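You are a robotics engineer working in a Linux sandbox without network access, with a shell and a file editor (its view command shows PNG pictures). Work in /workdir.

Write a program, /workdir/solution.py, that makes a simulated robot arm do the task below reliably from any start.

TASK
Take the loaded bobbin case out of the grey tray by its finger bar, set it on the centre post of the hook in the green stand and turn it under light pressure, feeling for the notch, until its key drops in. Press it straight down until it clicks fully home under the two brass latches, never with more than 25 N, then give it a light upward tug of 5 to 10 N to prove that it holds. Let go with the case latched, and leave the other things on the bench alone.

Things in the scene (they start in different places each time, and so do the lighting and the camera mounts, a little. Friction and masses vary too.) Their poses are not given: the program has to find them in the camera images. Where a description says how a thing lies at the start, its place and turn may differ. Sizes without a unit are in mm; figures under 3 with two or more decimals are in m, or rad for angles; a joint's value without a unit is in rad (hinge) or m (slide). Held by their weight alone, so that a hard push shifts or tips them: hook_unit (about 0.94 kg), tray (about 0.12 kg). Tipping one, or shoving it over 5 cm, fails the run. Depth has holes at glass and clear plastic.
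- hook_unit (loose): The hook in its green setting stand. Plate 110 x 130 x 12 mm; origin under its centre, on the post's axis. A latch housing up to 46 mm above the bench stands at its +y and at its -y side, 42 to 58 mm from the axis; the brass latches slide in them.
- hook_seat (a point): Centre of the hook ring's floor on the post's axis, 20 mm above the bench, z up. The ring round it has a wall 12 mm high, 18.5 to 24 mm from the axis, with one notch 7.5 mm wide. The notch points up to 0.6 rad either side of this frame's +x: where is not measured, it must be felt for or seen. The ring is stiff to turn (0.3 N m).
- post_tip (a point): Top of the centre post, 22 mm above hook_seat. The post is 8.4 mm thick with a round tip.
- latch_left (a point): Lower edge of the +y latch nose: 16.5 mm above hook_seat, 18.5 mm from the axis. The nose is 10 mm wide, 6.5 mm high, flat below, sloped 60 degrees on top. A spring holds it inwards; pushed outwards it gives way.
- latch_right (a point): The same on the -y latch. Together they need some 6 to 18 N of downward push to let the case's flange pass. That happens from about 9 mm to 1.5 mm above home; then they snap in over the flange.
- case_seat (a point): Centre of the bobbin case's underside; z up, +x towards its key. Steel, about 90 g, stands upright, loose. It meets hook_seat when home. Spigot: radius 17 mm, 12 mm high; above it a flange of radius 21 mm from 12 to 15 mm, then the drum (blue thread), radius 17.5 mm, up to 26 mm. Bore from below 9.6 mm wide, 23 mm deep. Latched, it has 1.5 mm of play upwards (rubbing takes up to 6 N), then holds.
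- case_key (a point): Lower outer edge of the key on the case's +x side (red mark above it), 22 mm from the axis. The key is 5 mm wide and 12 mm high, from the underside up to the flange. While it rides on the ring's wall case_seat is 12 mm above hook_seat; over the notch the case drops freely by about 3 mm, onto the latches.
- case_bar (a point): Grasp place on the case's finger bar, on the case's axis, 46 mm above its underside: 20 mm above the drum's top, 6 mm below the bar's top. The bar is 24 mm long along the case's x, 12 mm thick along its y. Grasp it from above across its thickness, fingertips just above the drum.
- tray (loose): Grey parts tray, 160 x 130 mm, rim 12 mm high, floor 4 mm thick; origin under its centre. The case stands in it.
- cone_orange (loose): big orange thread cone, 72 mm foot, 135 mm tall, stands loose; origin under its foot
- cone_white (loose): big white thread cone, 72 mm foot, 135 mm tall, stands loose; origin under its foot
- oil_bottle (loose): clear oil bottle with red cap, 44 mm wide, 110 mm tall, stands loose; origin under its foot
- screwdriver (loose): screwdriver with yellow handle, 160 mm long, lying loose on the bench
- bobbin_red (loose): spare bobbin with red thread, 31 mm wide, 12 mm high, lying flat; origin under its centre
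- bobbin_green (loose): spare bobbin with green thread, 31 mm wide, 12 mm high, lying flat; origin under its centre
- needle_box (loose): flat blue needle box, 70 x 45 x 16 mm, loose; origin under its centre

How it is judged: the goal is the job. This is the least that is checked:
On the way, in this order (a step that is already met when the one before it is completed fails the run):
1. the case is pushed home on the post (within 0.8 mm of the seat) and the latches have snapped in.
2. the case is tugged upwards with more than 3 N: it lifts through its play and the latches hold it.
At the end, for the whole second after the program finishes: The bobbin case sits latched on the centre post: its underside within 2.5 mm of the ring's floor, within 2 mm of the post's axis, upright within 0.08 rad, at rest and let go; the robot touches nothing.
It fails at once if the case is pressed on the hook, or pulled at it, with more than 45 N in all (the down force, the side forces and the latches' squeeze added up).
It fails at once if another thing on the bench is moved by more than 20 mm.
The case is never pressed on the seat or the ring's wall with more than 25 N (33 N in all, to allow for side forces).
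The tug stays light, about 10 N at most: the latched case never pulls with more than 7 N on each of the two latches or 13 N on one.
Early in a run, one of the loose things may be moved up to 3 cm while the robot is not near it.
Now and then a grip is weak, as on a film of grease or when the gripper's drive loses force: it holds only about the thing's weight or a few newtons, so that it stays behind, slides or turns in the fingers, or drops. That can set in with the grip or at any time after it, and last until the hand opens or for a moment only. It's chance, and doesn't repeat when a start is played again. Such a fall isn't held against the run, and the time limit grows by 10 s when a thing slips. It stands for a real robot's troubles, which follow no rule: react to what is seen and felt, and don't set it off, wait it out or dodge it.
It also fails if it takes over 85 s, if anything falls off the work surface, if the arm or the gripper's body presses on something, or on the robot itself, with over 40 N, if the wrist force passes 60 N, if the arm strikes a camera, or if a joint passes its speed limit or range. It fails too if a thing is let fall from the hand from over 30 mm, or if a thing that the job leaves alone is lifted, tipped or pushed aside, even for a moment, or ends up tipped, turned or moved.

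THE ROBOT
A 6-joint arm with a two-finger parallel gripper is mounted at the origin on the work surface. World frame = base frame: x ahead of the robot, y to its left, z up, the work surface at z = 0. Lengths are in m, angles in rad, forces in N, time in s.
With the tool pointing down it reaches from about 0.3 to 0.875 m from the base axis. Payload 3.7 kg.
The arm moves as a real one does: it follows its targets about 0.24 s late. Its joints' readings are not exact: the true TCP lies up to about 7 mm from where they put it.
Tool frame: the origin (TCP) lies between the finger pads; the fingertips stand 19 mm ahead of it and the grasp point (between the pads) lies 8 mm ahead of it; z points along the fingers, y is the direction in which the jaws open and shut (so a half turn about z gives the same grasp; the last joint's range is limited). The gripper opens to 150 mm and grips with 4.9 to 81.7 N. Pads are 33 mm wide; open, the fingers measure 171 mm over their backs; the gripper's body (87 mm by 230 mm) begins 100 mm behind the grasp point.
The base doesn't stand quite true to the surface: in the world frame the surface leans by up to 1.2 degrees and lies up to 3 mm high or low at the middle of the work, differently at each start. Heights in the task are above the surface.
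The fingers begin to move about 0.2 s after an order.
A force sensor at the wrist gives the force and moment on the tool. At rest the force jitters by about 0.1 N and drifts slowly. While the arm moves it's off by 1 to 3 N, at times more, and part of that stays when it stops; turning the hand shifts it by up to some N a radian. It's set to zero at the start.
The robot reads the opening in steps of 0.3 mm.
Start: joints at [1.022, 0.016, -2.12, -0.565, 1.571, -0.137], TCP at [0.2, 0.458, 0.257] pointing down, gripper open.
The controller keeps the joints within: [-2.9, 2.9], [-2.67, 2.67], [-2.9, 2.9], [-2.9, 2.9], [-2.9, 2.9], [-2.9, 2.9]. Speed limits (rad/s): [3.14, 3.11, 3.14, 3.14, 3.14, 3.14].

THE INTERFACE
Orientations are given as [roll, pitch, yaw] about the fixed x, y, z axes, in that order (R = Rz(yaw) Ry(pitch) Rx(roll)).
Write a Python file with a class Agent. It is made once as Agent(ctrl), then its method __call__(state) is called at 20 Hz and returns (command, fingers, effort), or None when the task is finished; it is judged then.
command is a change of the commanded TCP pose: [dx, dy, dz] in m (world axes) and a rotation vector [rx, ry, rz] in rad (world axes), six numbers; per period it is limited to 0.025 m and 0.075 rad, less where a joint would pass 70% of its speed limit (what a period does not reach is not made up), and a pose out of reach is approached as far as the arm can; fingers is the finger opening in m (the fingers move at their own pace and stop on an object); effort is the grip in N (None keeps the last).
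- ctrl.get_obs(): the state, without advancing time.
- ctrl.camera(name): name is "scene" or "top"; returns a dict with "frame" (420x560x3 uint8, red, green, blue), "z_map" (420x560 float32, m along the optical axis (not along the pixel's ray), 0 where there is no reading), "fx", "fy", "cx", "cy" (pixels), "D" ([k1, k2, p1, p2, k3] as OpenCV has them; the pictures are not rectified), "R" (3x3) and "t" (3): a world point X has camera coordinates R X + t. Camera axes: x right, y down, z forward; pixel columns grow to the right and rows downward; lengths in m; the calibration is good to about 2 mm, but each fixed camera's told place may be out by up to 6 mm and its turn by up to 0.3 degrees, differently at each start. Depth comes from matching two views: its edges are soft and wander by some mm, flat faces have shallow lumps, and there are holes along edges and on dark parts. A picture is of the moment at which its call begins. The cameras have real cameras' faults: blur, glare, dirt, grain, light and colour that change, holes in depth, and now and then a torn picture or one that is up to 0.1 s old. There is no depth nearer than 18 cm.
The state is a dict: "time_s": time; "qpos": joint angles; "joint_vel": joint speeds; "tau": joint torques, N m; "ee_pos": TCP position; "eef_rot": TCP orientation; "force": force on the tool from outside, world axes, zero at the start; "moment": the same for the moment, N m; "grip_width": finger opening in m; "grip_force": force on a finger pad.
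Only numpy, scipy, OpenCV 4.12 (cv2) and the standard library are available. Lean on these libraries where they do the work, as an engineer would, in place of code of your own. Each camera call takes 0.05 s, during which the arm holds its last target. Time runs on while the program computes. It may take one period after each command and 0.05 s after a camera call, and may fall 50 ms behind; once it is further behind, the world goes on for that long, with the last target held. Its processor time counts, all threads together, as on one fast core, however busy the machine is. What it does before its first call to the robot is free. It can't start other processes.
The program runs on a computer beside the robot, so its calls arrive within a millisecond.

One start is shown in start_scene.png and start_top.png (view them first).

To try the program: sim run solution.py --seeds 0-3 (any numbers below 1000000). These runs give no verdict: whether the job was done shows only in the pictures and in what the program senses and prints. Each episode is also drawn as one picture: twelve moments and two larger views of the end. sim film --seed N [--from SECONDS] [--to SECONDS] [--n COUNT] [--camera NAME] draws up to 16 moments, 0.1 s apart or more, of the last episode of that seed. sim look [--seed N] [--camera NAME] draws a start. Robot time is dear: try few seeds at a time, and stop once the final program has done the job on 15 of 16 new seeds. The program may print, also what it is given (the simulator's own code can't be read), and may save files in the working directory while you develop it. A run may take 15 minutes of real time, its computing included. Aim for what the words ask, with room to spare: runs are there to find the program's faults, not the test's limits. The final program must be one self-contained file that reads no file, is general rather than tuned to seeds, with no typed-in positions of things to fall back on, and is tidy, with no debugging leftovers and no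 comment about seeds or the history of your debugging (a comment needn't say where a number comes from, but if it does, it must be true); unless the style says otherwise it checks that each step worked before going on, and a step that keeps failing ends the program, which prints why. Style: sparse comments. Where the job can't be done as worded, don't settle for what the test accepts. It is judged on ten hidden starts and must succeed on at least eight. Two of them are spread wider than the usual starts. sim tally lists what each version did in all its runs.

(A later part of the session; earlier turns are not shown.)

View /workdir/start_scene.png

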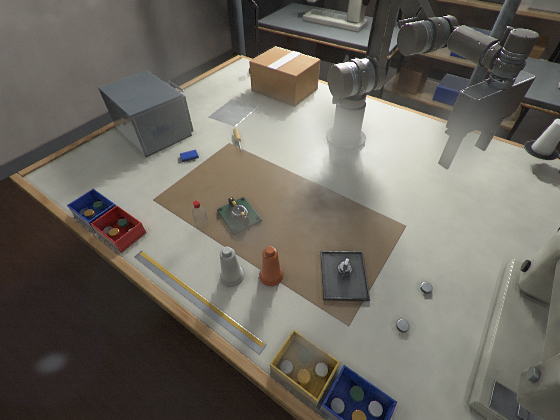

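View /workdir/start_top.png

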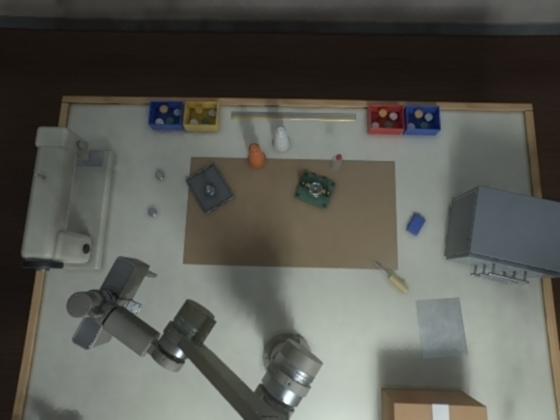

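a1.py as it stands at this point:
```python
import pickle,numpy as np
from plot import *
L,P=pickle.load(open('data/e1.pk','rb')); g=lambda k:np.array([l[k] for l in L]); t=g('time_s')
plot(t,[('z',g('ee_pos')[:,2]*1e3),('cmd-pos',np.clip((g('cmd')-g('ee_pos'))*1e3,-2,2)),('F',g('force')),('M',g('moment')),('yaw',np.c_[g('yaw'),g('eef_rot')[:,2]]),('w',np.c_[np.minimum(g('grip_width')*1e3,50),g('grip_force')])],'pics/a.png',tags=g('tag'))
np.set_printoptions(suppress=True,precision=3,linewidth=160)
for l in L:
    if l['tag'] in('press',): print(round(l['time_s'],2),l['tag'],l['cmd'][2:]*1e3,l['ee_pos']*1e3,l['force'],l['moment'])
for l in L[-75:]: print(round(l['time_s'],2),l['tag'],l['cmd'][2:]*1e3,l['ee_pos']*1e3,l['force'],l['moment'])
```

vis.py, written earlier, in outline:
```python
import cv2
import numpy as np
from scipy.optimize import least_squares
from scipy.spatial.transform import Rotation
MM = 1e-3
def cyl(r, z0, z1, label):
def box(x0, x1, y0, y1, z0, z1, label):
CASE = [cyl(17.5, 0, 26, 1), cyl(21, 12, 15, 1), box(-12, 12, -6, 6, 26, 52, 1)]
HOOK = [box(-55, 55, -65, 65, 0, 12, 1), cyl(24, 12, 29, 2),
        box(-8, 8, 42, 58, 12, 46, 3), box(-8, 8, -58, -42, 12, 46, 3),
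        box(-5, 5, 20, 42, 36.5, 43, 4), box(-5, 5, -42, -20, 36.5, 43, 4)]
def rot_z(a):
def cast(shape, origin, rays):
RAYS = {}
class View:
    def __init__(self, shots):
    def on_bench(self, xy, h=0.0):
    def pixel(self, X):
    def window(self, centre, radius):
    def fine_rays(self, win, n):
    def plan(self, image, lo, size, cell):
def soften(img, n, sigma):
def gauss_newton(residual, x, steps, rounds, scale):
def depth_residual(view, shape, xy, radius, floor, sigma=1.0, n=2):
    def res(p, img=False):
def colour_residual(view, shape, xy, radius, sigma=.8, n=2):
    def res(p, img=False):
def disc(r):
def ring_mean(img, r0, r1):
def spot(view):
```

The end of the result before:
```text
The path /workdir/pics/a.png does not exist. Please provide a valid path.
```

```bash
cd /workdir; ls -la data/e1.pk; cat > salv.py <<'E'
import pickle
u=pickle._Unpickler(open('data/e1.pk','rb'))
try: u.load()
except Exception as e: print(e)
S=u.metastack+[u.stack]
L=S[0][0]; it=S[1]; P={it[i]:it[i+1] for i in range(0,len(it)-1,2) if isinstance(it[i+1],tuple)}
print(len(L),list(P)); pickle.dump((L,P),open('data/e1.pk','wb'))
E
cp data/e1.pk data/e1.bak; python3 salv.py; python3 a1.py
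```

View /workdir/pics/a.png

View /workdir/pics/film_11_0.png

```text
-rw-r--r-- 1 agent agent 67108864 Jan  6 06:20 data/e1.pk

482 ['start', 'hover', 'around']
9.68 press [63.032] [485.262 359.56   63.321] [ 1.172 -0.313 -0.219] [-0.016 -0.076 -0.008]
9.73 press [62.932] [485.277 359.559  63.331] [ 1.045 -0.212 -0.242] [-0.015 -0.072 -0.006]
9.78 press [62.832] [485.267 359.561  63.325] [ 1.088 -0.352 -0.243] [-0.017 -0.074 -0.005]
9.83 press [62.732] [485.292 359.573  63.328] [ 0.659 -0.591  0.639] [-0.067  0.026 -0.005]
9.88 press [62.632] [485.344 359.601  63.32 ] [ 0.541 -0.768  1.216] [-0.101  0.082 -0.006]
9.93 press [62.532] [485.391 359.634  63.317] [ 0.224 -0.572  1.9  ] [-0.124  0.116 -0.01 ]
9.98 press [62.432] [485.443 359.661  63.314] [ 0.147 -0.642  2.683] [-0.149  0.169 -0.013]
10.03 press [62.332] [485.504 359.691  63.314] [ 0.224 -0.719  3.461] [-0.177  0.22  -0.005]
10.08 press [62.232] [485.553 359.719  63.307] [ 0.017 -0.839  4.58 ] [-0.212  0.27   0.   ]
10.13 press [62.132] [485.623 359.76   63.313] [-0.124 -1.203  5.492] [-0.248  0.333 -0.001]
10.18 press [62.032] [485.68  359.802  63.308] [-0.376 -1.132  6.346] [-0.271  0.383 -0.007]
10.23 press [62.032] [485.74  359.834  63.305] [-0.699 -1.202  7.09 ] [-0.296  0.41  -0.002]
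10.28 press [62.032] [485.803 359.869  63.311] [-0.546 -1.327  7.556] [-0.316  0.446 -0.009]
10.33 press [62.032] [485.853 359.896  63.31 ] [-0.573 -1.43   7.806] [-0.329  0.468 -0.008]
10.38 press [62.032] [485.885 359.912  63.303] [-0.836 -1.484  8.185] [-0.339  0.484 -0.008]
10.43 press [62.032] [485.906 359.929  63.302] [-0.674 -1.589  8.309] [-0.342  0.499 -0.005]
10.48 press [62.032] [485.925 359.938  63.308] [-0.592 -1.481  8.456] [-0.347  0.507 -0.   ]
10.53 press [62.032] [485.93  359.942  63.298] [-0.69  -1.456  8.462] [-0.35   0.506 -0.001]
10.58 press [62.032] [485.948 359.944  63.308] [-0.812 -1.565  8.532] [-0.358  0.527 -0.   ]
10.63 press [62.032] [485.949 359.947  63.304] [-0.925 -1.648  8.877] [-0.378  0.556  0.   ]
10.68 press [62.032] [485.952 359.948  63.31 ] [-0.892 -1.513  8.763] [-0.38   0.561 -0.002]
10.73 press [62.032] [485.952 359.948  63.308] [-1.07  -1.667  8.528] [-0.386  0.573 -0.005]
10.78 press [62.032] [485.948 359.954  63.309] [-1.096 -1.812  8.832] [-0.39   0.582 -0.006]
10.83 press [62.032] [485.947 359.945  63.3  ] [-1.106 -1.705  8.829] [-0.392  0.579  0.001]
10.88 press [62.032] [485.949 359.951  63.305] [-1.113 -1.634  9.02 ] [-0.394  0.596  0.001]
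10.93 press [62.032] [485.947 359.948  63.301] [-0.979 -1.761  8.766] [-0.4    0.584 -0.001]
10.98 press [62.032] [485.943 359.952  63.299] [-0.95  -1.649  8.872] [-0.396  0.593 -0.008]
11.03 press [62.032] [485.952 359.952  63.306] [-1.16  -1.734  8.911] [-0.399  0.597 -0.001]
11.08 press [62.032] [485.952 359.951  63.311] [-1.034 -1.8    8.746] [-0.398  0.585  0.002]
11.13 press [62.032] [485.948 359.952  63.306] [-0.972 -1.907  8.748] [-0.396  0.591 -0.001]
11.18 press [62.032] [485.95  359.949  63.302] [-1.019 -1.642  8.817] [-0.398  0.591  0.001]
25.09 approach [101.277] [ 466.999 -150.383  101.801] [ 1.909 -2.205 -1.209] [-0.106 -0.085 -0.029]
25.14 approach [101.277] [ 466.974 -150.372  101.747] [ 1.787 -2.702 -0.79 ] [-0.109 -0.083 -0.025]
25.19 approach [101.277] [ 466.953 -150.356  101.701] [ 1.869 -2.504 -0.925] [-0.112 -0.084 -0.029]
25.24 approach [101.277] [ 466.944 -150.312  101.654] [ 1.949 -2.676 -0.736] [-0.106 -0.08  -0.03 ]
25.29 approach [101.277] [ 466.933 -150.292  101.619] [ 1.918 -2.431 -0.74 ] [-0.109 -0.079 -0.033]
25.34 touch [101.027] [ 466.926 -150.281  101.595] [ 1.651 -2.334 -0.881] [-0.111 -0.084 -0.029]
25.39 touch [100.777] [ 466.919 -150.264  101.567] [ 1.754 -2.389 -0.924] [-0.109 -0.084 -0.028]
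25.44 touch [100.527] [ 466.924 -150.263  101.513] [ 1.779 -2.343 -0.968] [-0.104 -0.081 -0.021]
25.49 touch [100.277] [ 466.938 -150.263  101.428] [ 2.126 -2.128 -0.926] [-0.106 -0.08  -0.024]
25.54 touch [100.027] [ 466.927 -150.253  101.262] [ 1.929 -2.453 -0.92 ] [-0.102 -0.077 -0.033]
25.59 touch [99.777] [ 466.914 -150.242  101.063] [ 2.067 -2.482 -0.82 ] [-0.109 -0.082 -0.029]
25.64 touch [99.527] [ 466.893 -150.223  100.824] [ 1.668 -2.24  -1.042] [-0.109 -0.079 -0.031]
25.69 touch [99.277] [ 466.895 -150.223  100.602] [ 1.47  -2.349 -0.664] [-0.106 -0.087 -0.033]
25.74 touch [99.027] [ 466.878 -150.212  100.347] [ 1.822 -2.236 -0.562] [-0.107 -0.081 -0.027]
25.79 touch [98.777] [ 466.879 -150.21   100.108] [ 1.754 -2.362 -0.916] [-0.115 -0.085 -0.028]
25.84 touch [98.527] [ 466.876 -150.21    99.86 ] [ 1.76  -2.456 -0.631] [-0.111 -0.08  -0.022]
25.89 touch [98.277] [ 466.878 -150.205   99.618] [ 1.822 -2.181 -0.814] [-0.109 -0.082 -0.026]
25.94 touch [98.027] [ 466.877 -150.203   99.372] [ 1.903 -2.49  -0.905] [-0.105 -0.08  -0.031]
25.99 touch [97.777] [ 466.88  -150.212   99.13 ] [ 1.612 -2.487 -0.787] [-0.11  -0.084 -0.03 ]
26.04 touch [97.527] [ 466.881 -150.199   98.885] [ 1.675 -2.723 -0.663] [-0.105 -0.086 -0.03 ]
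26.09 touch [97.277] [ 466.881 -150.208   98.641] [ 1.754 -2.567 -0.629] [-0.104 -0.086 -0.027]
26.14 touch [97.027] [ 466.885 -150.213   98.397] [ 2.057 -2.469 -1.029] [-0.108 -0.083 -0.03 ]
26.19 touch [96.777] [ 466.88  -150.211   98.14 ] [ 1.507 -2.419 -1.115] [-0.108 -0.077 -0.029]
26.24 touch [96.527] [ 466.883 -150.207   97.897] [ 1.55  -2.493 -0.647] [-0.111 -0.085 -0.029]
26.29 touch [96.277] [ 466.883 -150.204   97.643] [ 1.779 -2.28  -1.03 ] [-0.109 -0.078 -0.026]
26.34 touch [96.027] [ 466.889 -150.21    97.405] [ 1.832 -2.697 -0.95 ] [-0.106 -0.076 -0.034]
26.39 touch [95.777] [ 466.89  -150.206   97.152] [ 2.033 -2.699 -0.666] [-0.108 -0.078 -0.026]
26.44 touch [95.527] [ 466.938 -150.231   96.957] [ 1.509 -2.514  0.966] [-0.059  0.001 -0.025]
26.49 touch [95.277] [ 467.125 -150.33    96.898] [ 1.43  -2.137  2.231] [-0.038  0.024 -0.026]
26.54 touch [95.277] [ 467.29  -150.403   96.829] [ 1.254 -2.034  3.249] [-0.011  0.072 -0.021]
26.59 touch [95.277] [ 467.413 -150.471   96.731] [ 0.615 -2.29   4.925] [ 0.027  0.128 -0.02 ]
26.64 touch [95.277] [ 467.533 -150.524   96.667] [ 0.612 -2.019  6.021] [ 0.052  0.185 -0.009]
26.69 touch [95.277] [ 467.623 -150.571   96.615] [ 0.329 -1.822  6.956] [ 0.083  0.246 -0.014]
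26.74 touch [95.277] [ 467.692 -150.599   96.594] [ 0.214 -2.062  7.158] [ 0.087  0.245 -0.009]
26.79 touch [95.277] [ 467.745 -150.622   96.585] [ 0.036 -1.958  7.245] [ 0.101  0.264 -0.012]
26.84 touch [95.277] [ 467.785 -150.643   96.582] [ 0.042 -2.044  7.592] [ 0.095  0.263 -0.008]
26.89 touch [95.277] [ 467.794 -150.654   96.568] [ 0.204 -1.86   7.656] [ 0.101  0.269 -0.009]
26.94 touch [95.277] [ 467.81  -150.66    96.563] [ 0.131 -1.855  7.557] [ 0.1    0.267 -0.006]
26.99 touch [95.277] [ 467.824 -150.67    96.567] [-0.026 -1.932  7.619] [ 0.11   0.286 -0.004]
27.04 touch [95.277] [ 467.834 -150.667   96.563] [ 0.18  -2.117  7.864] [ 0.099  0.266 -0.005]
27.09 touch [95.277] [ 467.845 -150.675   96.569] [ 0.375 -2.125  7.575] [ 0.087  0.241 -0.008]
27.14 touch [95.277] [ 467.855 -150.676   96.575] [ 0.264 -2.203  7.483] [ 0.088  0.239 -0.011]
27.19 touch [95.277] [ 467.859 -150.679   96.576] [ 0.18  -2.13   7.713] [ 0.091  0.25  -0.012]
27.24 touch [95.277] [ 467.851 -150.684   96.569] [ 0.24  -1.899  7.729] [ 0.092  0.252 -0.007]
27.29 touch [95.277] [ 467.851 -150.672   96.558] [ 0.317 -2.055  7.688] [ 0.096  0.257 -0.008]
27.34 touch [95.277] [ 467.864 -150.681   96.576] [ 0.359 -2.063  7.832] [ 0.098  0.26  -0.01 ]
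27.39 touch [95.277] [ 467.854 -150.685   96.568] [ 0.214 -1.963  7.516] [ 0.092  0.25  -0.009]
27.44 touch [95.277] [ 467.858 -150.683   96.575] [ 0.112 -1.91   7.678] [ 0.103  0.257 -0.006]
27.49 touch [95.277] [ 467.862 -150.683   96.57 ] [ 0.439 -1.939  7.736] [ 0.101  0.254 -0.01 ]
28.35 touch [95.361] [ 467.854 -150.683   96.566] [ 0.212 -2.196  7.612] [ 0.096  0.256 -0.008]
28.4 touch [95.589] [ 467.855 -150.678   96.568] [ 0.248 -2.047  7.667] [ 0.097  0.263 -0.005]
28.45 touch [95.925] [ 467.854 -150.687   96.567] [ 0.199 -1.96   7.695] [ 0.104  0.259 -0.011]
28.5 touch [96.333] [ 467.854 -150.679   96.566] [ 0.258 -2.233  7.603] [ 0.103  0.256 -0.005]
28.55 touch [96.777] [ 467.857 -150.682   96.571] [ 0.392 -1.961  7.54 ] [ 0.1    0.255 -0.006]
28.6 touch [97.221] [ 467.858 -150.674   96.568] [ 0.451 -1.965  7.666] [ 0.095  0.252 -0.014]
28.65 touch [97.629] [ 467.796 -150.651   96.583] [ 1.339 -2.673  7.167] [-0.025  0.023 -0.028]
28.7 touch [97.965] [ 467.661 -150.579   96.678] [ 2.85  -3.223  5.207] [-0.244 -0.403 -0.048]
28.75 touch [98.193] [ 467.426 -150.439   96.766] [ 2.186 -3.039  3.819] [-0.191 -0.357 -0.042]
28.8 touch [98.277] [ 467.078 -150.252   96.806] [ 2.606 -2.947  3.341] [-0.157 -0.333 -0.041]
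28.85 touch [98.277] [ 466.738 -150.088   96.892] [ 2.25  -2.823  1.8  ] [-0.13  -0.242 -0.035]
28.9 touch [98.277] [ 466.449 -149.941   96.983] [ 1.978 -2.706  0.597] [-0.129 -0.163 -0.032]
28.95 touch [98.277] [ 466.222 -149.835   97.069] [ 1.945 -2.177 -0.395] [-0.121 -0.107 -0.032]
29.0 touch [98.277] [ 466.088 -149.777   97.162] [ 2.12  -2.422 -0.752] [-0.111 -0.073 -0.036]
29.05 touch [98.277] [ 466.126 -149.796   97.338] [ 1.678 -2.226 -0.791] [-0.116 -0.081 -0.028]
29.1 touch [98.277] [ 466.282 -149.864   97.585] [ 1.969 -2.247 -0.738] [-0.108 -0.082 -0.03 ]
29.15 touch [98.277] [ 466.428 -149.942   97.801] [ 2.104 -2.646 -0.886] [-0.107 -0.086 -0.022]
29.2 touch [98.277] [ 466.562 -150.01    97.986] [ 1.834 -2.816 -0.786] [-0.112 -0.081 -0.032]
29.25 touch [98.277] [ 466.652 -150.054   98.121] [ 1.532 -2.332 -0.901] [-0.111 -0.08  -0.026]
29.3 touch [98.277] [ 466.707 -150.081   98.209] [ 1.757 -2.447 -0.962] [-0.118 -0.079 -0.03 ]
29.35 touch [98.277] [ 466.753 -150.102   98.279] [ 1.893 -2.317 -0.568] [-0.111 -0.083 -0.03 ]
29.4 touch [98.277] [ 466.781 -150.116   98.326] [ 1.767 -2.522 -0.842] [-0.112 -0.083 -0.028]
29.45 touch [98.277] [ 466.808 -150.132   98.367] [ 1.665 -2.302 -0.912] [-0.104 -0.084 -0.031]
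29.5 touch [98.277] [ 466.83  -150.15    98.395] [ 1.765 -2.047 -0.838] [-0.111 -0.08  -0.033]
29.55 touch [98.277] [ 466.829 -150.199   98.421] [ 1.811 -2.337 -1.121] [-0.11  -0.08  -0.031]
29.6 touch [98.277] [ 466.834 -150.229   98.434] [ 1.771 -2.395 -1.031] [-0.11  -0.084 -0.03 ]
```

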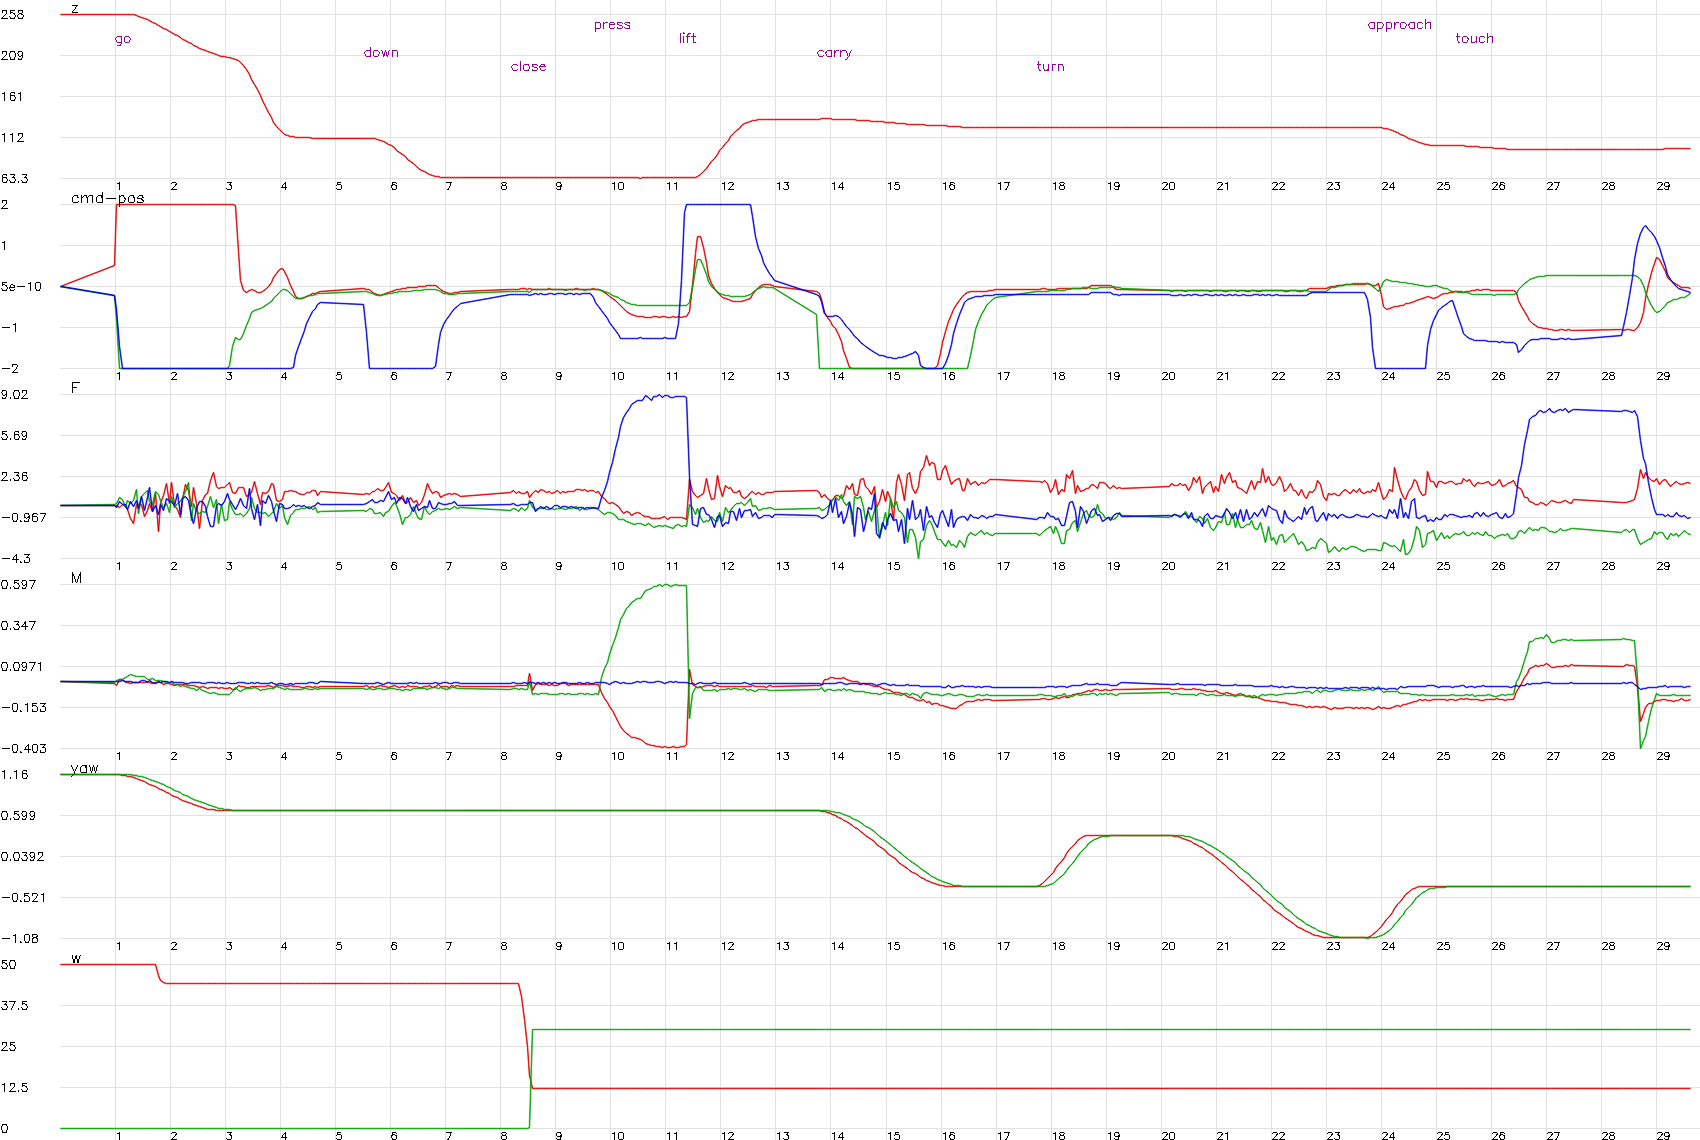

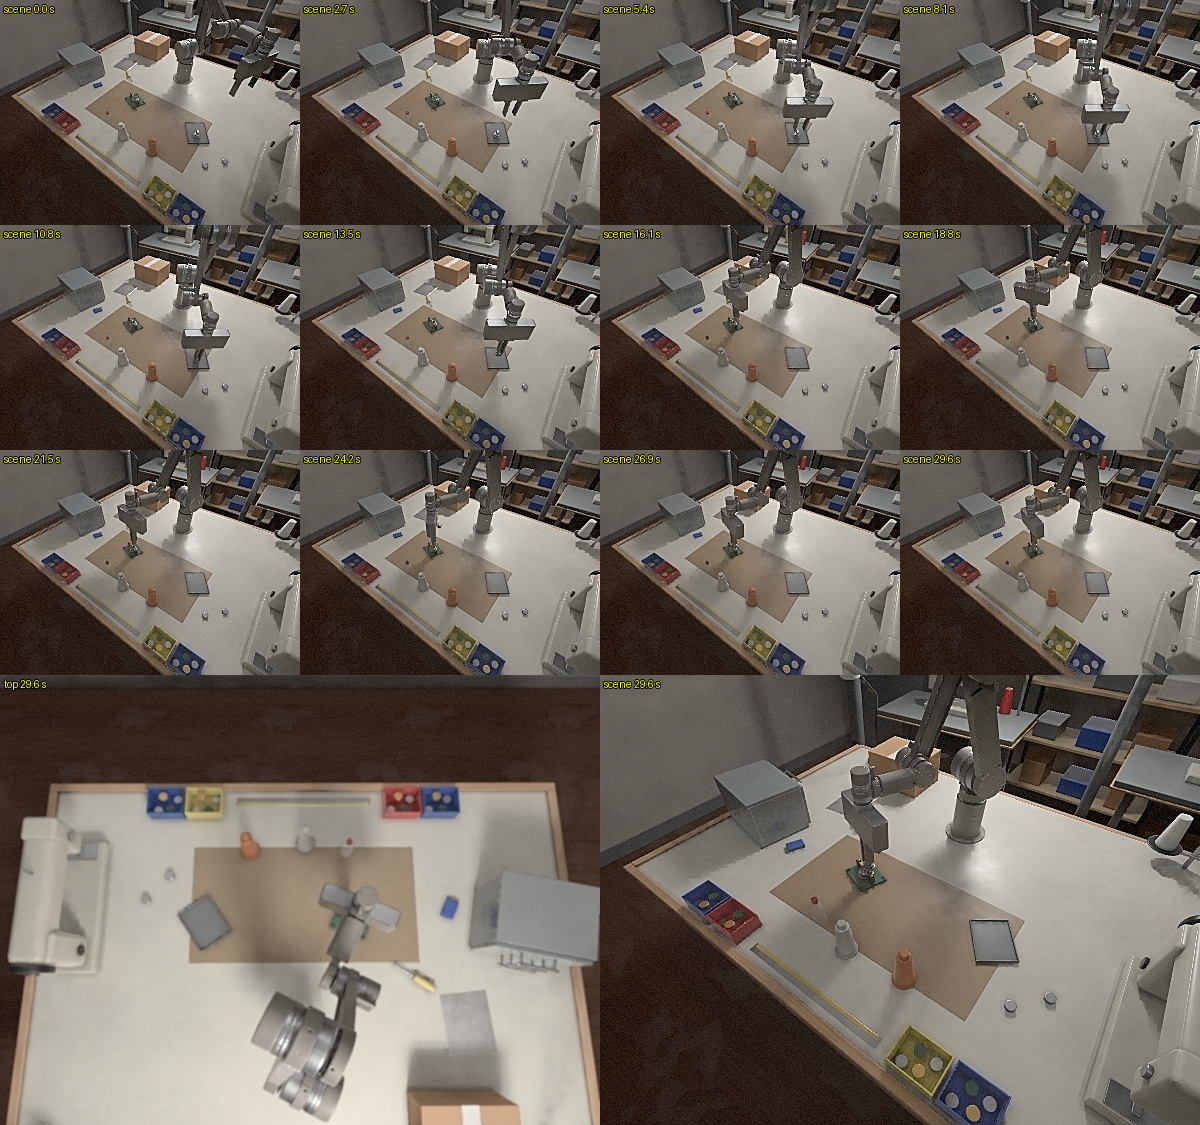

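```bash
cd /workdir; rm data/e1.bak; cat > a2.py <<'E'
from vis import *
import pickle
L,P=pickle.load(open('data/e1.pk','rb')); rows=[]
for k,(st,fr) in P.items():
    v=View(fr['scene']); w=v.window(st['ee_pos']+[0,0,.01],.11 if k=='start' else .1)
    d=v.depth[w]; z0=v.R[2]@st['ee_pos']+v.t[2]
    cm=cv2.applyColorMap((np.clip((np.nan_to_num(d)-z0+.1)/.25,0,1)*255).astype(np.uint8),cv2.COLORMAP_TURBO); cm[np.isnan(d)]=0
    R=Rotation.from_euler('xyz',st['eef_rot']).as_matrix()
    T=(v.points[w]-st['ee_pos'])@R*1e3; T=T[np.isfinite(T[...,0])]
    sc=np.full((450,900,3),255,np.uint8)
    for p in T:
        if abs(p[0])<60 and abs(p[1])<110 and p[2]<25:
            cv2.circle(sc,(int(150+p[0]*3),int(370+p[2]*3)),1,(0,0,200) if p[1]>0 else (200,0,0),-1); cv2.circle(sc,(int(600+p[1]*3),int(370+p[2]*3)),1,(0,0,0),-1)
    for a in range(-120,30,10): cv2.line(sc,(0,370+3*a),(900,370+3*a),(200,)*3 if a else (0,200,0))
    for a in range(-40,41,10): cv2.line(sc,(150+3*a,0),(150+3*a,450),(200,)*3 if a else (0,200,0))
    for a in range(-90,91,10): cv2.line(sc,(600+3*a,0),(600+3*a,450),(200,)*3 if a else (0,200,0))
    rows.append(np.hstack([cv2.resize(v.rgb[w][...,::-1].astype(np.uint8),(450,450),interpolation=cv2.INTER_CUBIC),cv2.resize(cm,(450,450),interpolation=cv2.INTER_NEAREST),sc]))
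cv2.imwrite('pics/z.png',np.vstack(rows))
E
python3 a2.py
```

View /workdir/pics/z.png

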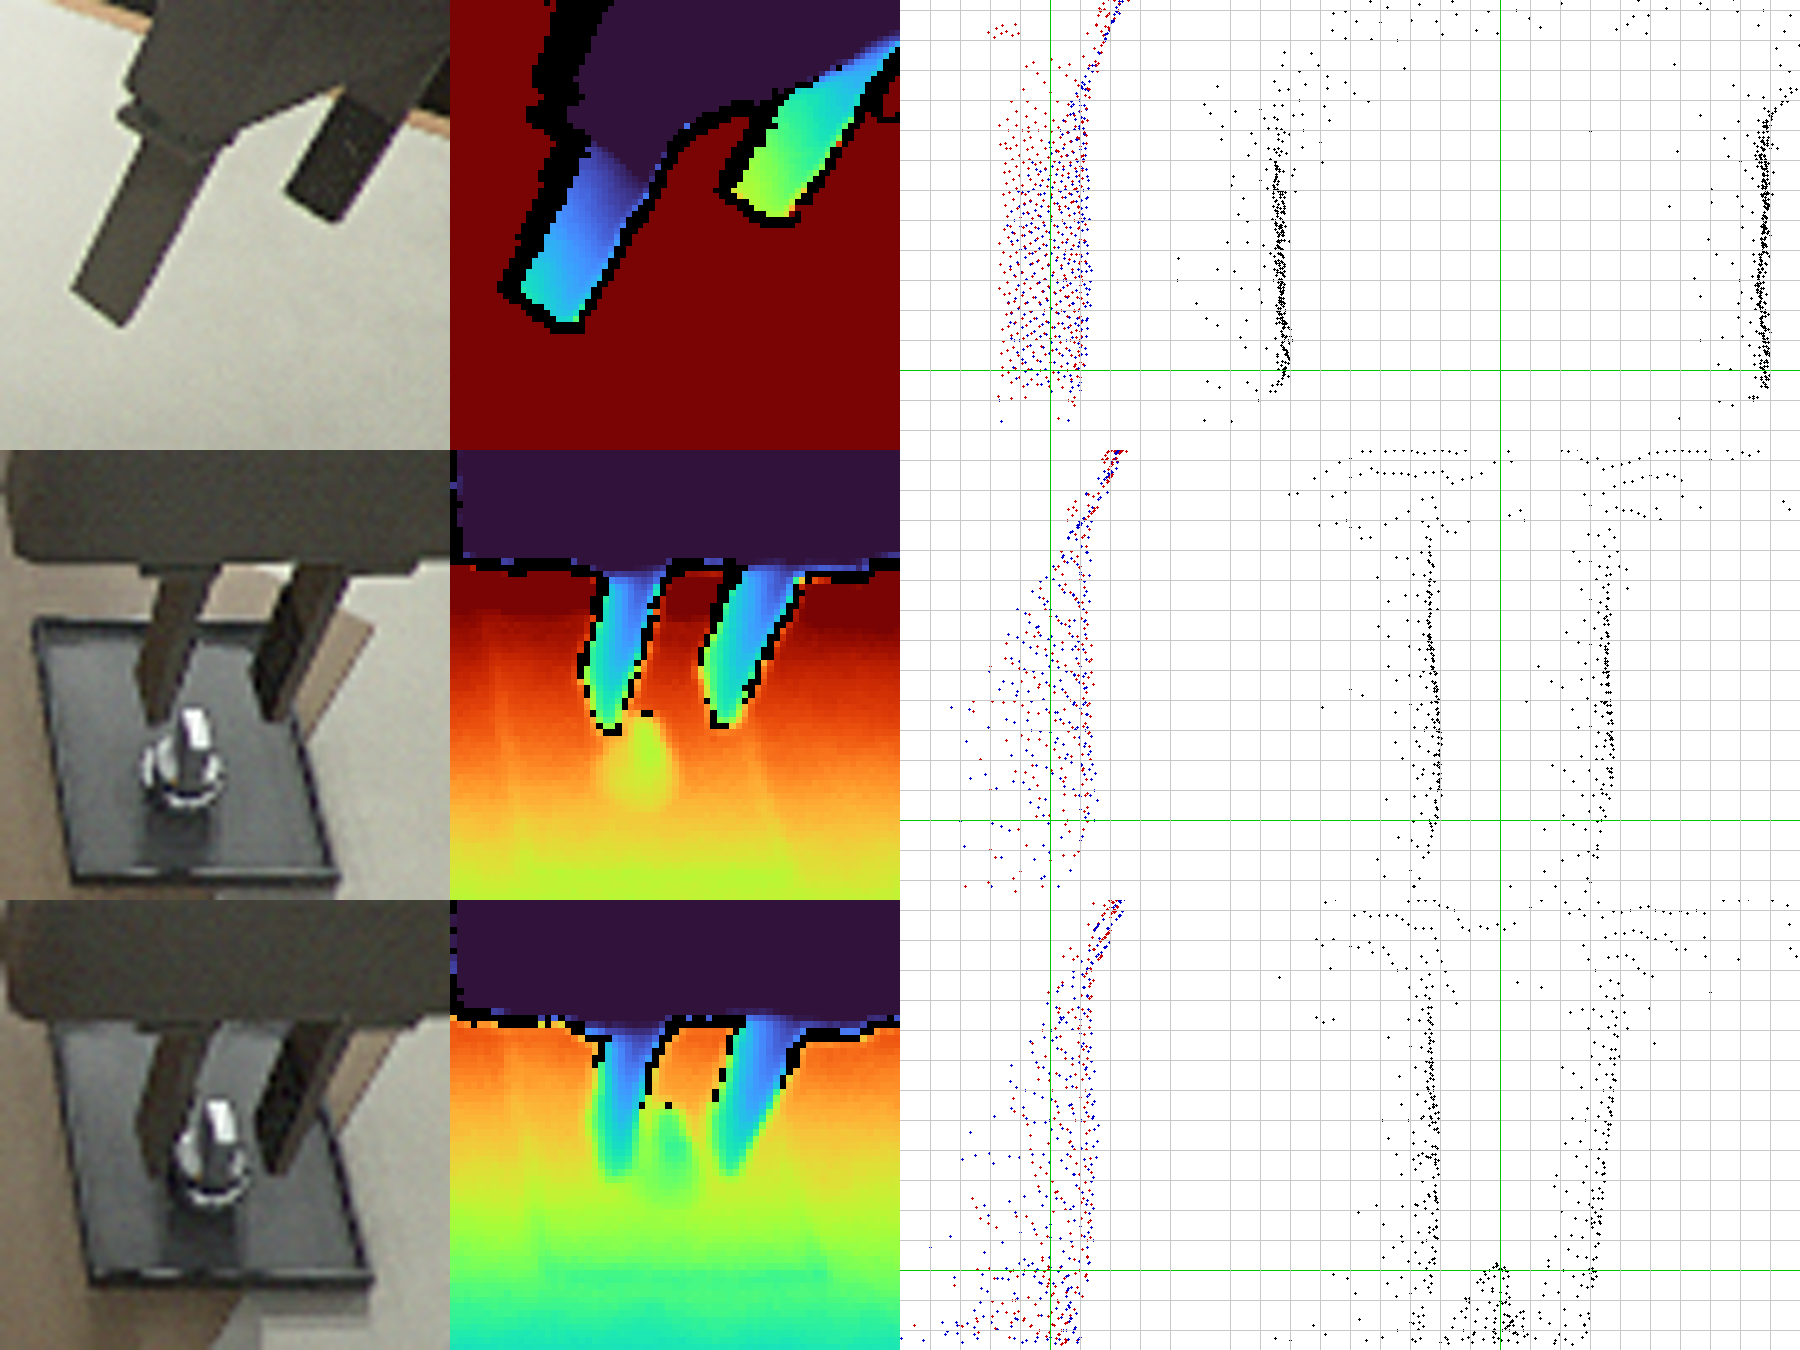

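```bash
cd /workdir; cat > t2.py <<'E'
from vis import *
import pickle,glob
res=pickle.load(open('data/res.pk','rb'));rows=[]
for f in sorted(glob.glob('data/p*.pkl')):
    st,fr=pickle.load(open(f,'rb'));row=[]
    for n in('top','scene'):
        v=View(fr[n]);p=res[f,n,'case']; w=v.window(v.on_bench(p[:2],.028),.04)
        im=v.rgb[w]; wb=np.median(im.reshape(-1,3),0); q=im/wb
        red=(q[...,0]-(q[...,1]+q[...,2])/2)
        a=cv2.resize(np.clip(q[...,::-1]**.7*100,0,255).astype(np.uint8),(230,230),interpolation=cv2.INTER_CUBIC)
        b=cv2.cvtColor(cv2.resize(np.clip(128+red*(1500 if n=='top' else 400),0,255).astype(np.uint8),(230,230),interpolation=cv2.INTER_NEAREST),cv2.COLOR_GRAY2BGR)
        for s in(1,-1):
            for r,z in((.015,.030),(.021,.019)):
                u=(v.pixel(v.on_bench(p[:2]+s*r*np.array([np.cos(p[2]),np.sin(p[2])]),z))[0]-[w[1].start,w[0].start]+.5)*230/im.shape[0]
                cv2.circle(b,tuple(u.astype(int).tolist()),3,(0,255,0) if s>0 else (255,0,0),1)
        row+=[a,b]
    rows.append(np.hstack(row))
cv2.imwrite('pics/z.png',np.hstack([np.vstack(rows[:5]),np.vstack(rows[5:])]))
E
python3 t2.py
```

View /workdir/pics/z.png

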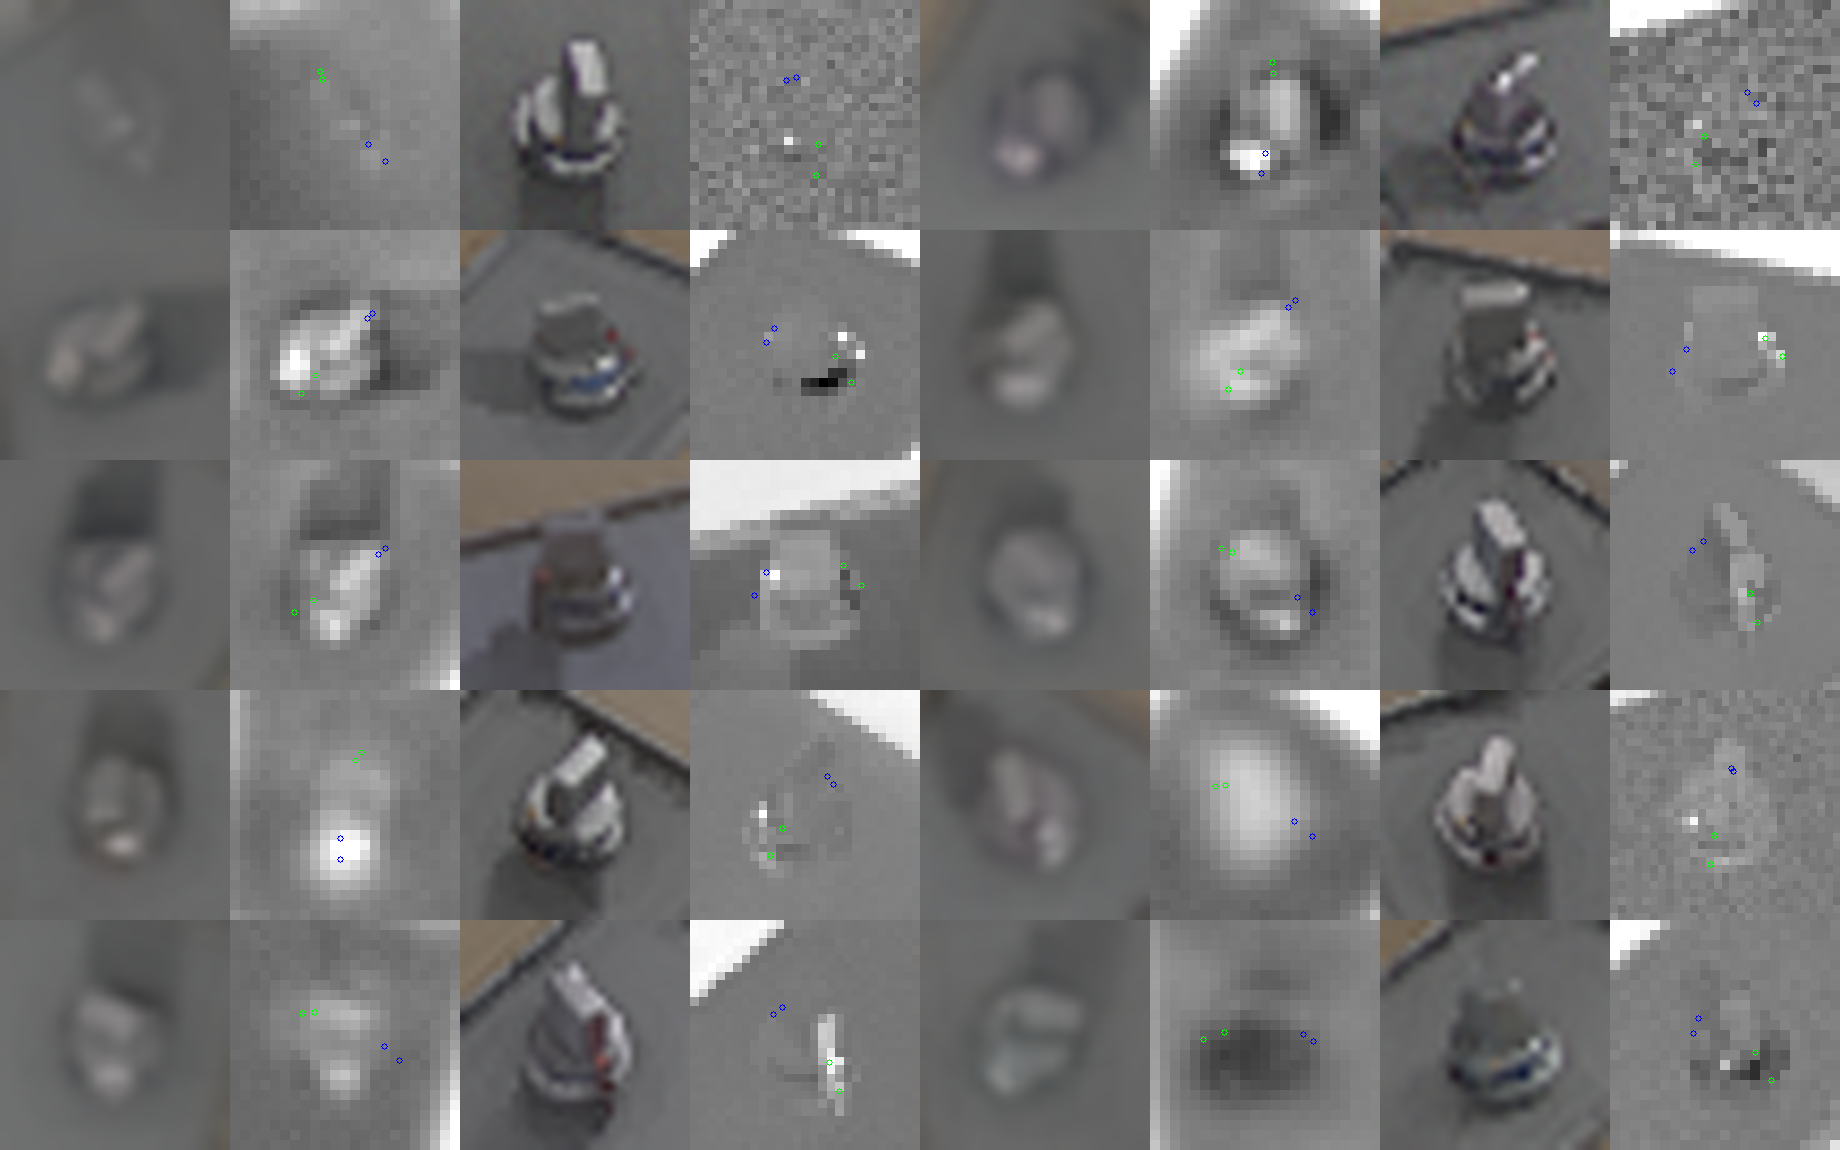

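```bash
cd /workdir; cat > t3.py <<'E'
from vis import *
import pickle,glob
np.set_printoptions(suppress=True,precision=1,linewidth=200)
res=pickle.load(open('data/res.pk','rb'))
CF=[cyl(17.5,0,25,1),cyl(21,12,15,2),cyl(17.5,25,26,3),box(-12,12,-6,6,26,51.5,4),box(-12.1,12.1,-5.9,5.9,26,51.5,5),box(-12,12,-6,6,51.5,52,6)]
Y=np.arange(0,np.pi,np.pi/18)
for f in sorted(glob.glob('data/p*.pkl')):
    st,fr=pickle.load(open(f,'rb'));print(f); tot=0
    for n in('top','scene'):
        v=View(fr[n][:6]);p=res[f,n,'case']
        r=depth_residual(v,CASE,p[:2],.04,.004)
        cd=np.array([np.log(np.mean(r([p[0],p[1],a,p[3]])**2)) for a in Y]); cd-=cd.min()
        win=v.window(v.on_bench(p[:2],.028),.036); rays=v.fine_rays(win,2)
        g=np.sqrt(v.rgb.mean(2)); h,w=g[win].shape
        sh=[(a,b) for a in np.arange(-1.5,1.6,.5) for b in np.arange(-1.5,1.6,.5)]
        seen=np.stack([cv2.getRectSubPix(g,(w,h),(win[1].start+(w-1)/2+a,win[0].start+(h-1)/2+b)).ravel() for a,b in sh],1)
        cc=[];bs=[]
        for a in Y:
            R=v.tilt@rot_z(a); lab=cast(CF,(v.eye-v.on_bench(p[:2],.004))@R,rays@R)[1]
            A=np.stack([soften(lab==k,2,.45 if n=='scene' else 1.).ravel() for k in range(7)],1)
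            e=((A@np.linalg.lstsq(A,seen,rcond=1e-3)[0]-seen)**2).mean(0); cc.append(np.log(e.min())); bs.append(sh[e.argmin()])
        cc=np.array(cc);k=cc.argmin();cc-=cc.min(); tot=tot+cc+cd
        print('  %5s depth'%n,(cd*100).astype(int),cd.argmin()*10);print('        colour',(cc*100).astype(int),k*10,np.array(bs[k]))
    print('  => ',tot.argmin()*10)
E
python3 t3.py
```

```text
data/p0_894.pkl
    top depth [ 54  36  18   3   0  10  36  57  74  92 104 107 108 104 100  88  83  70] 40
        colour [11  8  5  1  0  0  2  3  4  6  8  9  9 10  7 13 13 12] 50 [1.5 1.5]
  scene depth [163 146  87  33   0  17  56  82 111 127 131 159 182 191 193 192 188 178] 40
        colour [28 19  7  0  0  7 15 25 29 34 37 39 38 39 38 38 35 31] 30 [-0.5 -0.5]
  =>  40
data/p1_895.pkl
    top depth [77 87 92 95 94 89 88 84 75 64 46 26 11  0  4 20 45 59] 130
        colour [ 5  5  3  4  6  0  4 10 11  8  5  5  7  9 11  3  2  5] 50 [1.5 1.5]
  scene depth [ 34  45  56  81  99 129  99  61  27   9   0  11  12  10   8  16  25  32] 100
        colour [3 4 6 7 8 7 8 8 8 6 5 5 4 2 1 0 0 1] 150 [-1.5  1.5]
  =>  130
data/p2_2384.pkl
    top depth [43 46 53 53 61 64 59 57 49 46 27 11  0  0  0  4 15 29] 120
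        colour [26 28 29  0 13  6 12 17 19 19 20 16 26 17 17 19 22 23] 30 [ 0.5 -1.5]
  scene depth [ 26  44  72 100 126 129 100  74  49  34  23  11  12   0   0   8  12  23] 140
        colour [2 4 4 4 4 4 2 2 2 1 1 1 1 2 2 0 0 1] 150 [-1.5  1.5]
  =>  140
data/p3_2383.pkl
    top depth [  2   5  26  45  68  82  91  97 100 102  94  82  70  60  47  26  12   0] 170
        colour [12 14 13 11  8  7  5  5  5  3  2  1  0  0  5  6  7  9] 130 [-0.5 -0.5]
  scene depth [  3  41  94 107 138 153 166 170 166 161 147 128 121 115  87  61  29   0] 170
        colour [ 0  4 11 18 25 22 20 18 18 20 22 29 27 23 19 16 10  2] 0 [-0.5  0.5]
  =>  170
data/p4_2387.pkl
    top depth [79 73 61 43 30 17  5  0  2 14 15 28 39 50 60 69 71 77] 70
        colour [23 23 23 18 10  4  0  0  3  7 13 26 12 14 16 19 21 22] 60 [ 1.5 -1.5]
  scene depth [149 144 134 125 103  42   5   0   5  30  46  69  71  96 120 133 140 147] 70
        colour [12 11  9  4  7  6  5  5  2  0  3  3  6  6  7  8 10 11] 90 [1.5 0.5]
  =>  70
data/p5_2385.pkl
    top depth [ 0  0  9 19 29 40 47 57 62 61 67 64 57 49 36 19  7  1] 0
        colour [3 2 2 2 0 0 3 5 3 4 2 0 0 0 0 2 3 4] 140 [-1.5 -0.5]
  scene depth [  0  20  54 110 132 136 128 137 137 135 126 114  92  83  72  57  40  20] 0
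        colour [8 7 6 4 5 5 5 5 5 3 2 1 1 0 2 4 6 7] 130 [-1.5  1.5]
  =>  0
data/p6_6482.pkl
    top depth [40 63 72 84 87 87 87 81 78 70 64 47 30 14  1  0  6 29] 150
        colour [ 2  2  5  7 10  9 10  8  5  0  1  1  1  4  7 10  9  3] 90 [-0.5  1.5]
  scene depth [ 30  44  71 100 124 113 100  77  75  64  51  33  10   0   1   8  14  18] 130
        colour [2 4 5 5 5 5 6 7 6 7 6 6 5 4 2 0 0 0] 160 [-1.5  1.5]
  =>  140
data/p7_6485.pkl
    top depth [70 54 43 27  7  3  0 11 23 37 50 57 69 76 78 81 79 74] 60
        colour [5 4 3 3 4 5 6 5 4 2 2 3 0 0 0 2 3 4] 120 [-0.5  1.5]
  scene depth [137 134 126 111  76  35   0   1   6  32  54  64  92  95 118 129 131 138] 60
        colour [28 23 15  8  0  0  6 10 13 16 23 27 33 35 36 33 32 30] 40 [0.5 0.5]
  =>  60
data/p8_6479.pkl
    top depth [49 46 36 24 13  3  0  0  3 14 20 28 36 43 51 55 58 58] 70
        colour [6 7 4 0 1 2 3 3 4 4 4 5 8 7 7 5 5 5] 30 [1.5 1.5]
  scene depth [ 76  30   0  26  72 104 139 161 178 179 178 178 173 169 160 146 127 104] 20
        colour [ 3  4  0  1  5 10  9  7  7  8 10 11 12  6  7  3  0  2] 20 [-0.5  1.5]
  =>  20
data/p9_6488.pkl
    top depth [95 81 77 63 48 32 20  6  0  1  4 21 38 55 71 80 92 94] 80
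        colour [7 8 7 6 6 3 3 2 0 1 2 3 7 3 0 1 3 5] 80 [-0.5  0.5]
  scene depth [100  96  83  83  86 101  80  27   0   1  23  47  56  67  49  64  88  96] 80
        colour [5 5 4 2 1 2 3 5 6 6 7 7 5 4 3 0 1 3] 150 [-1.5  0.5]
  =>  80
```

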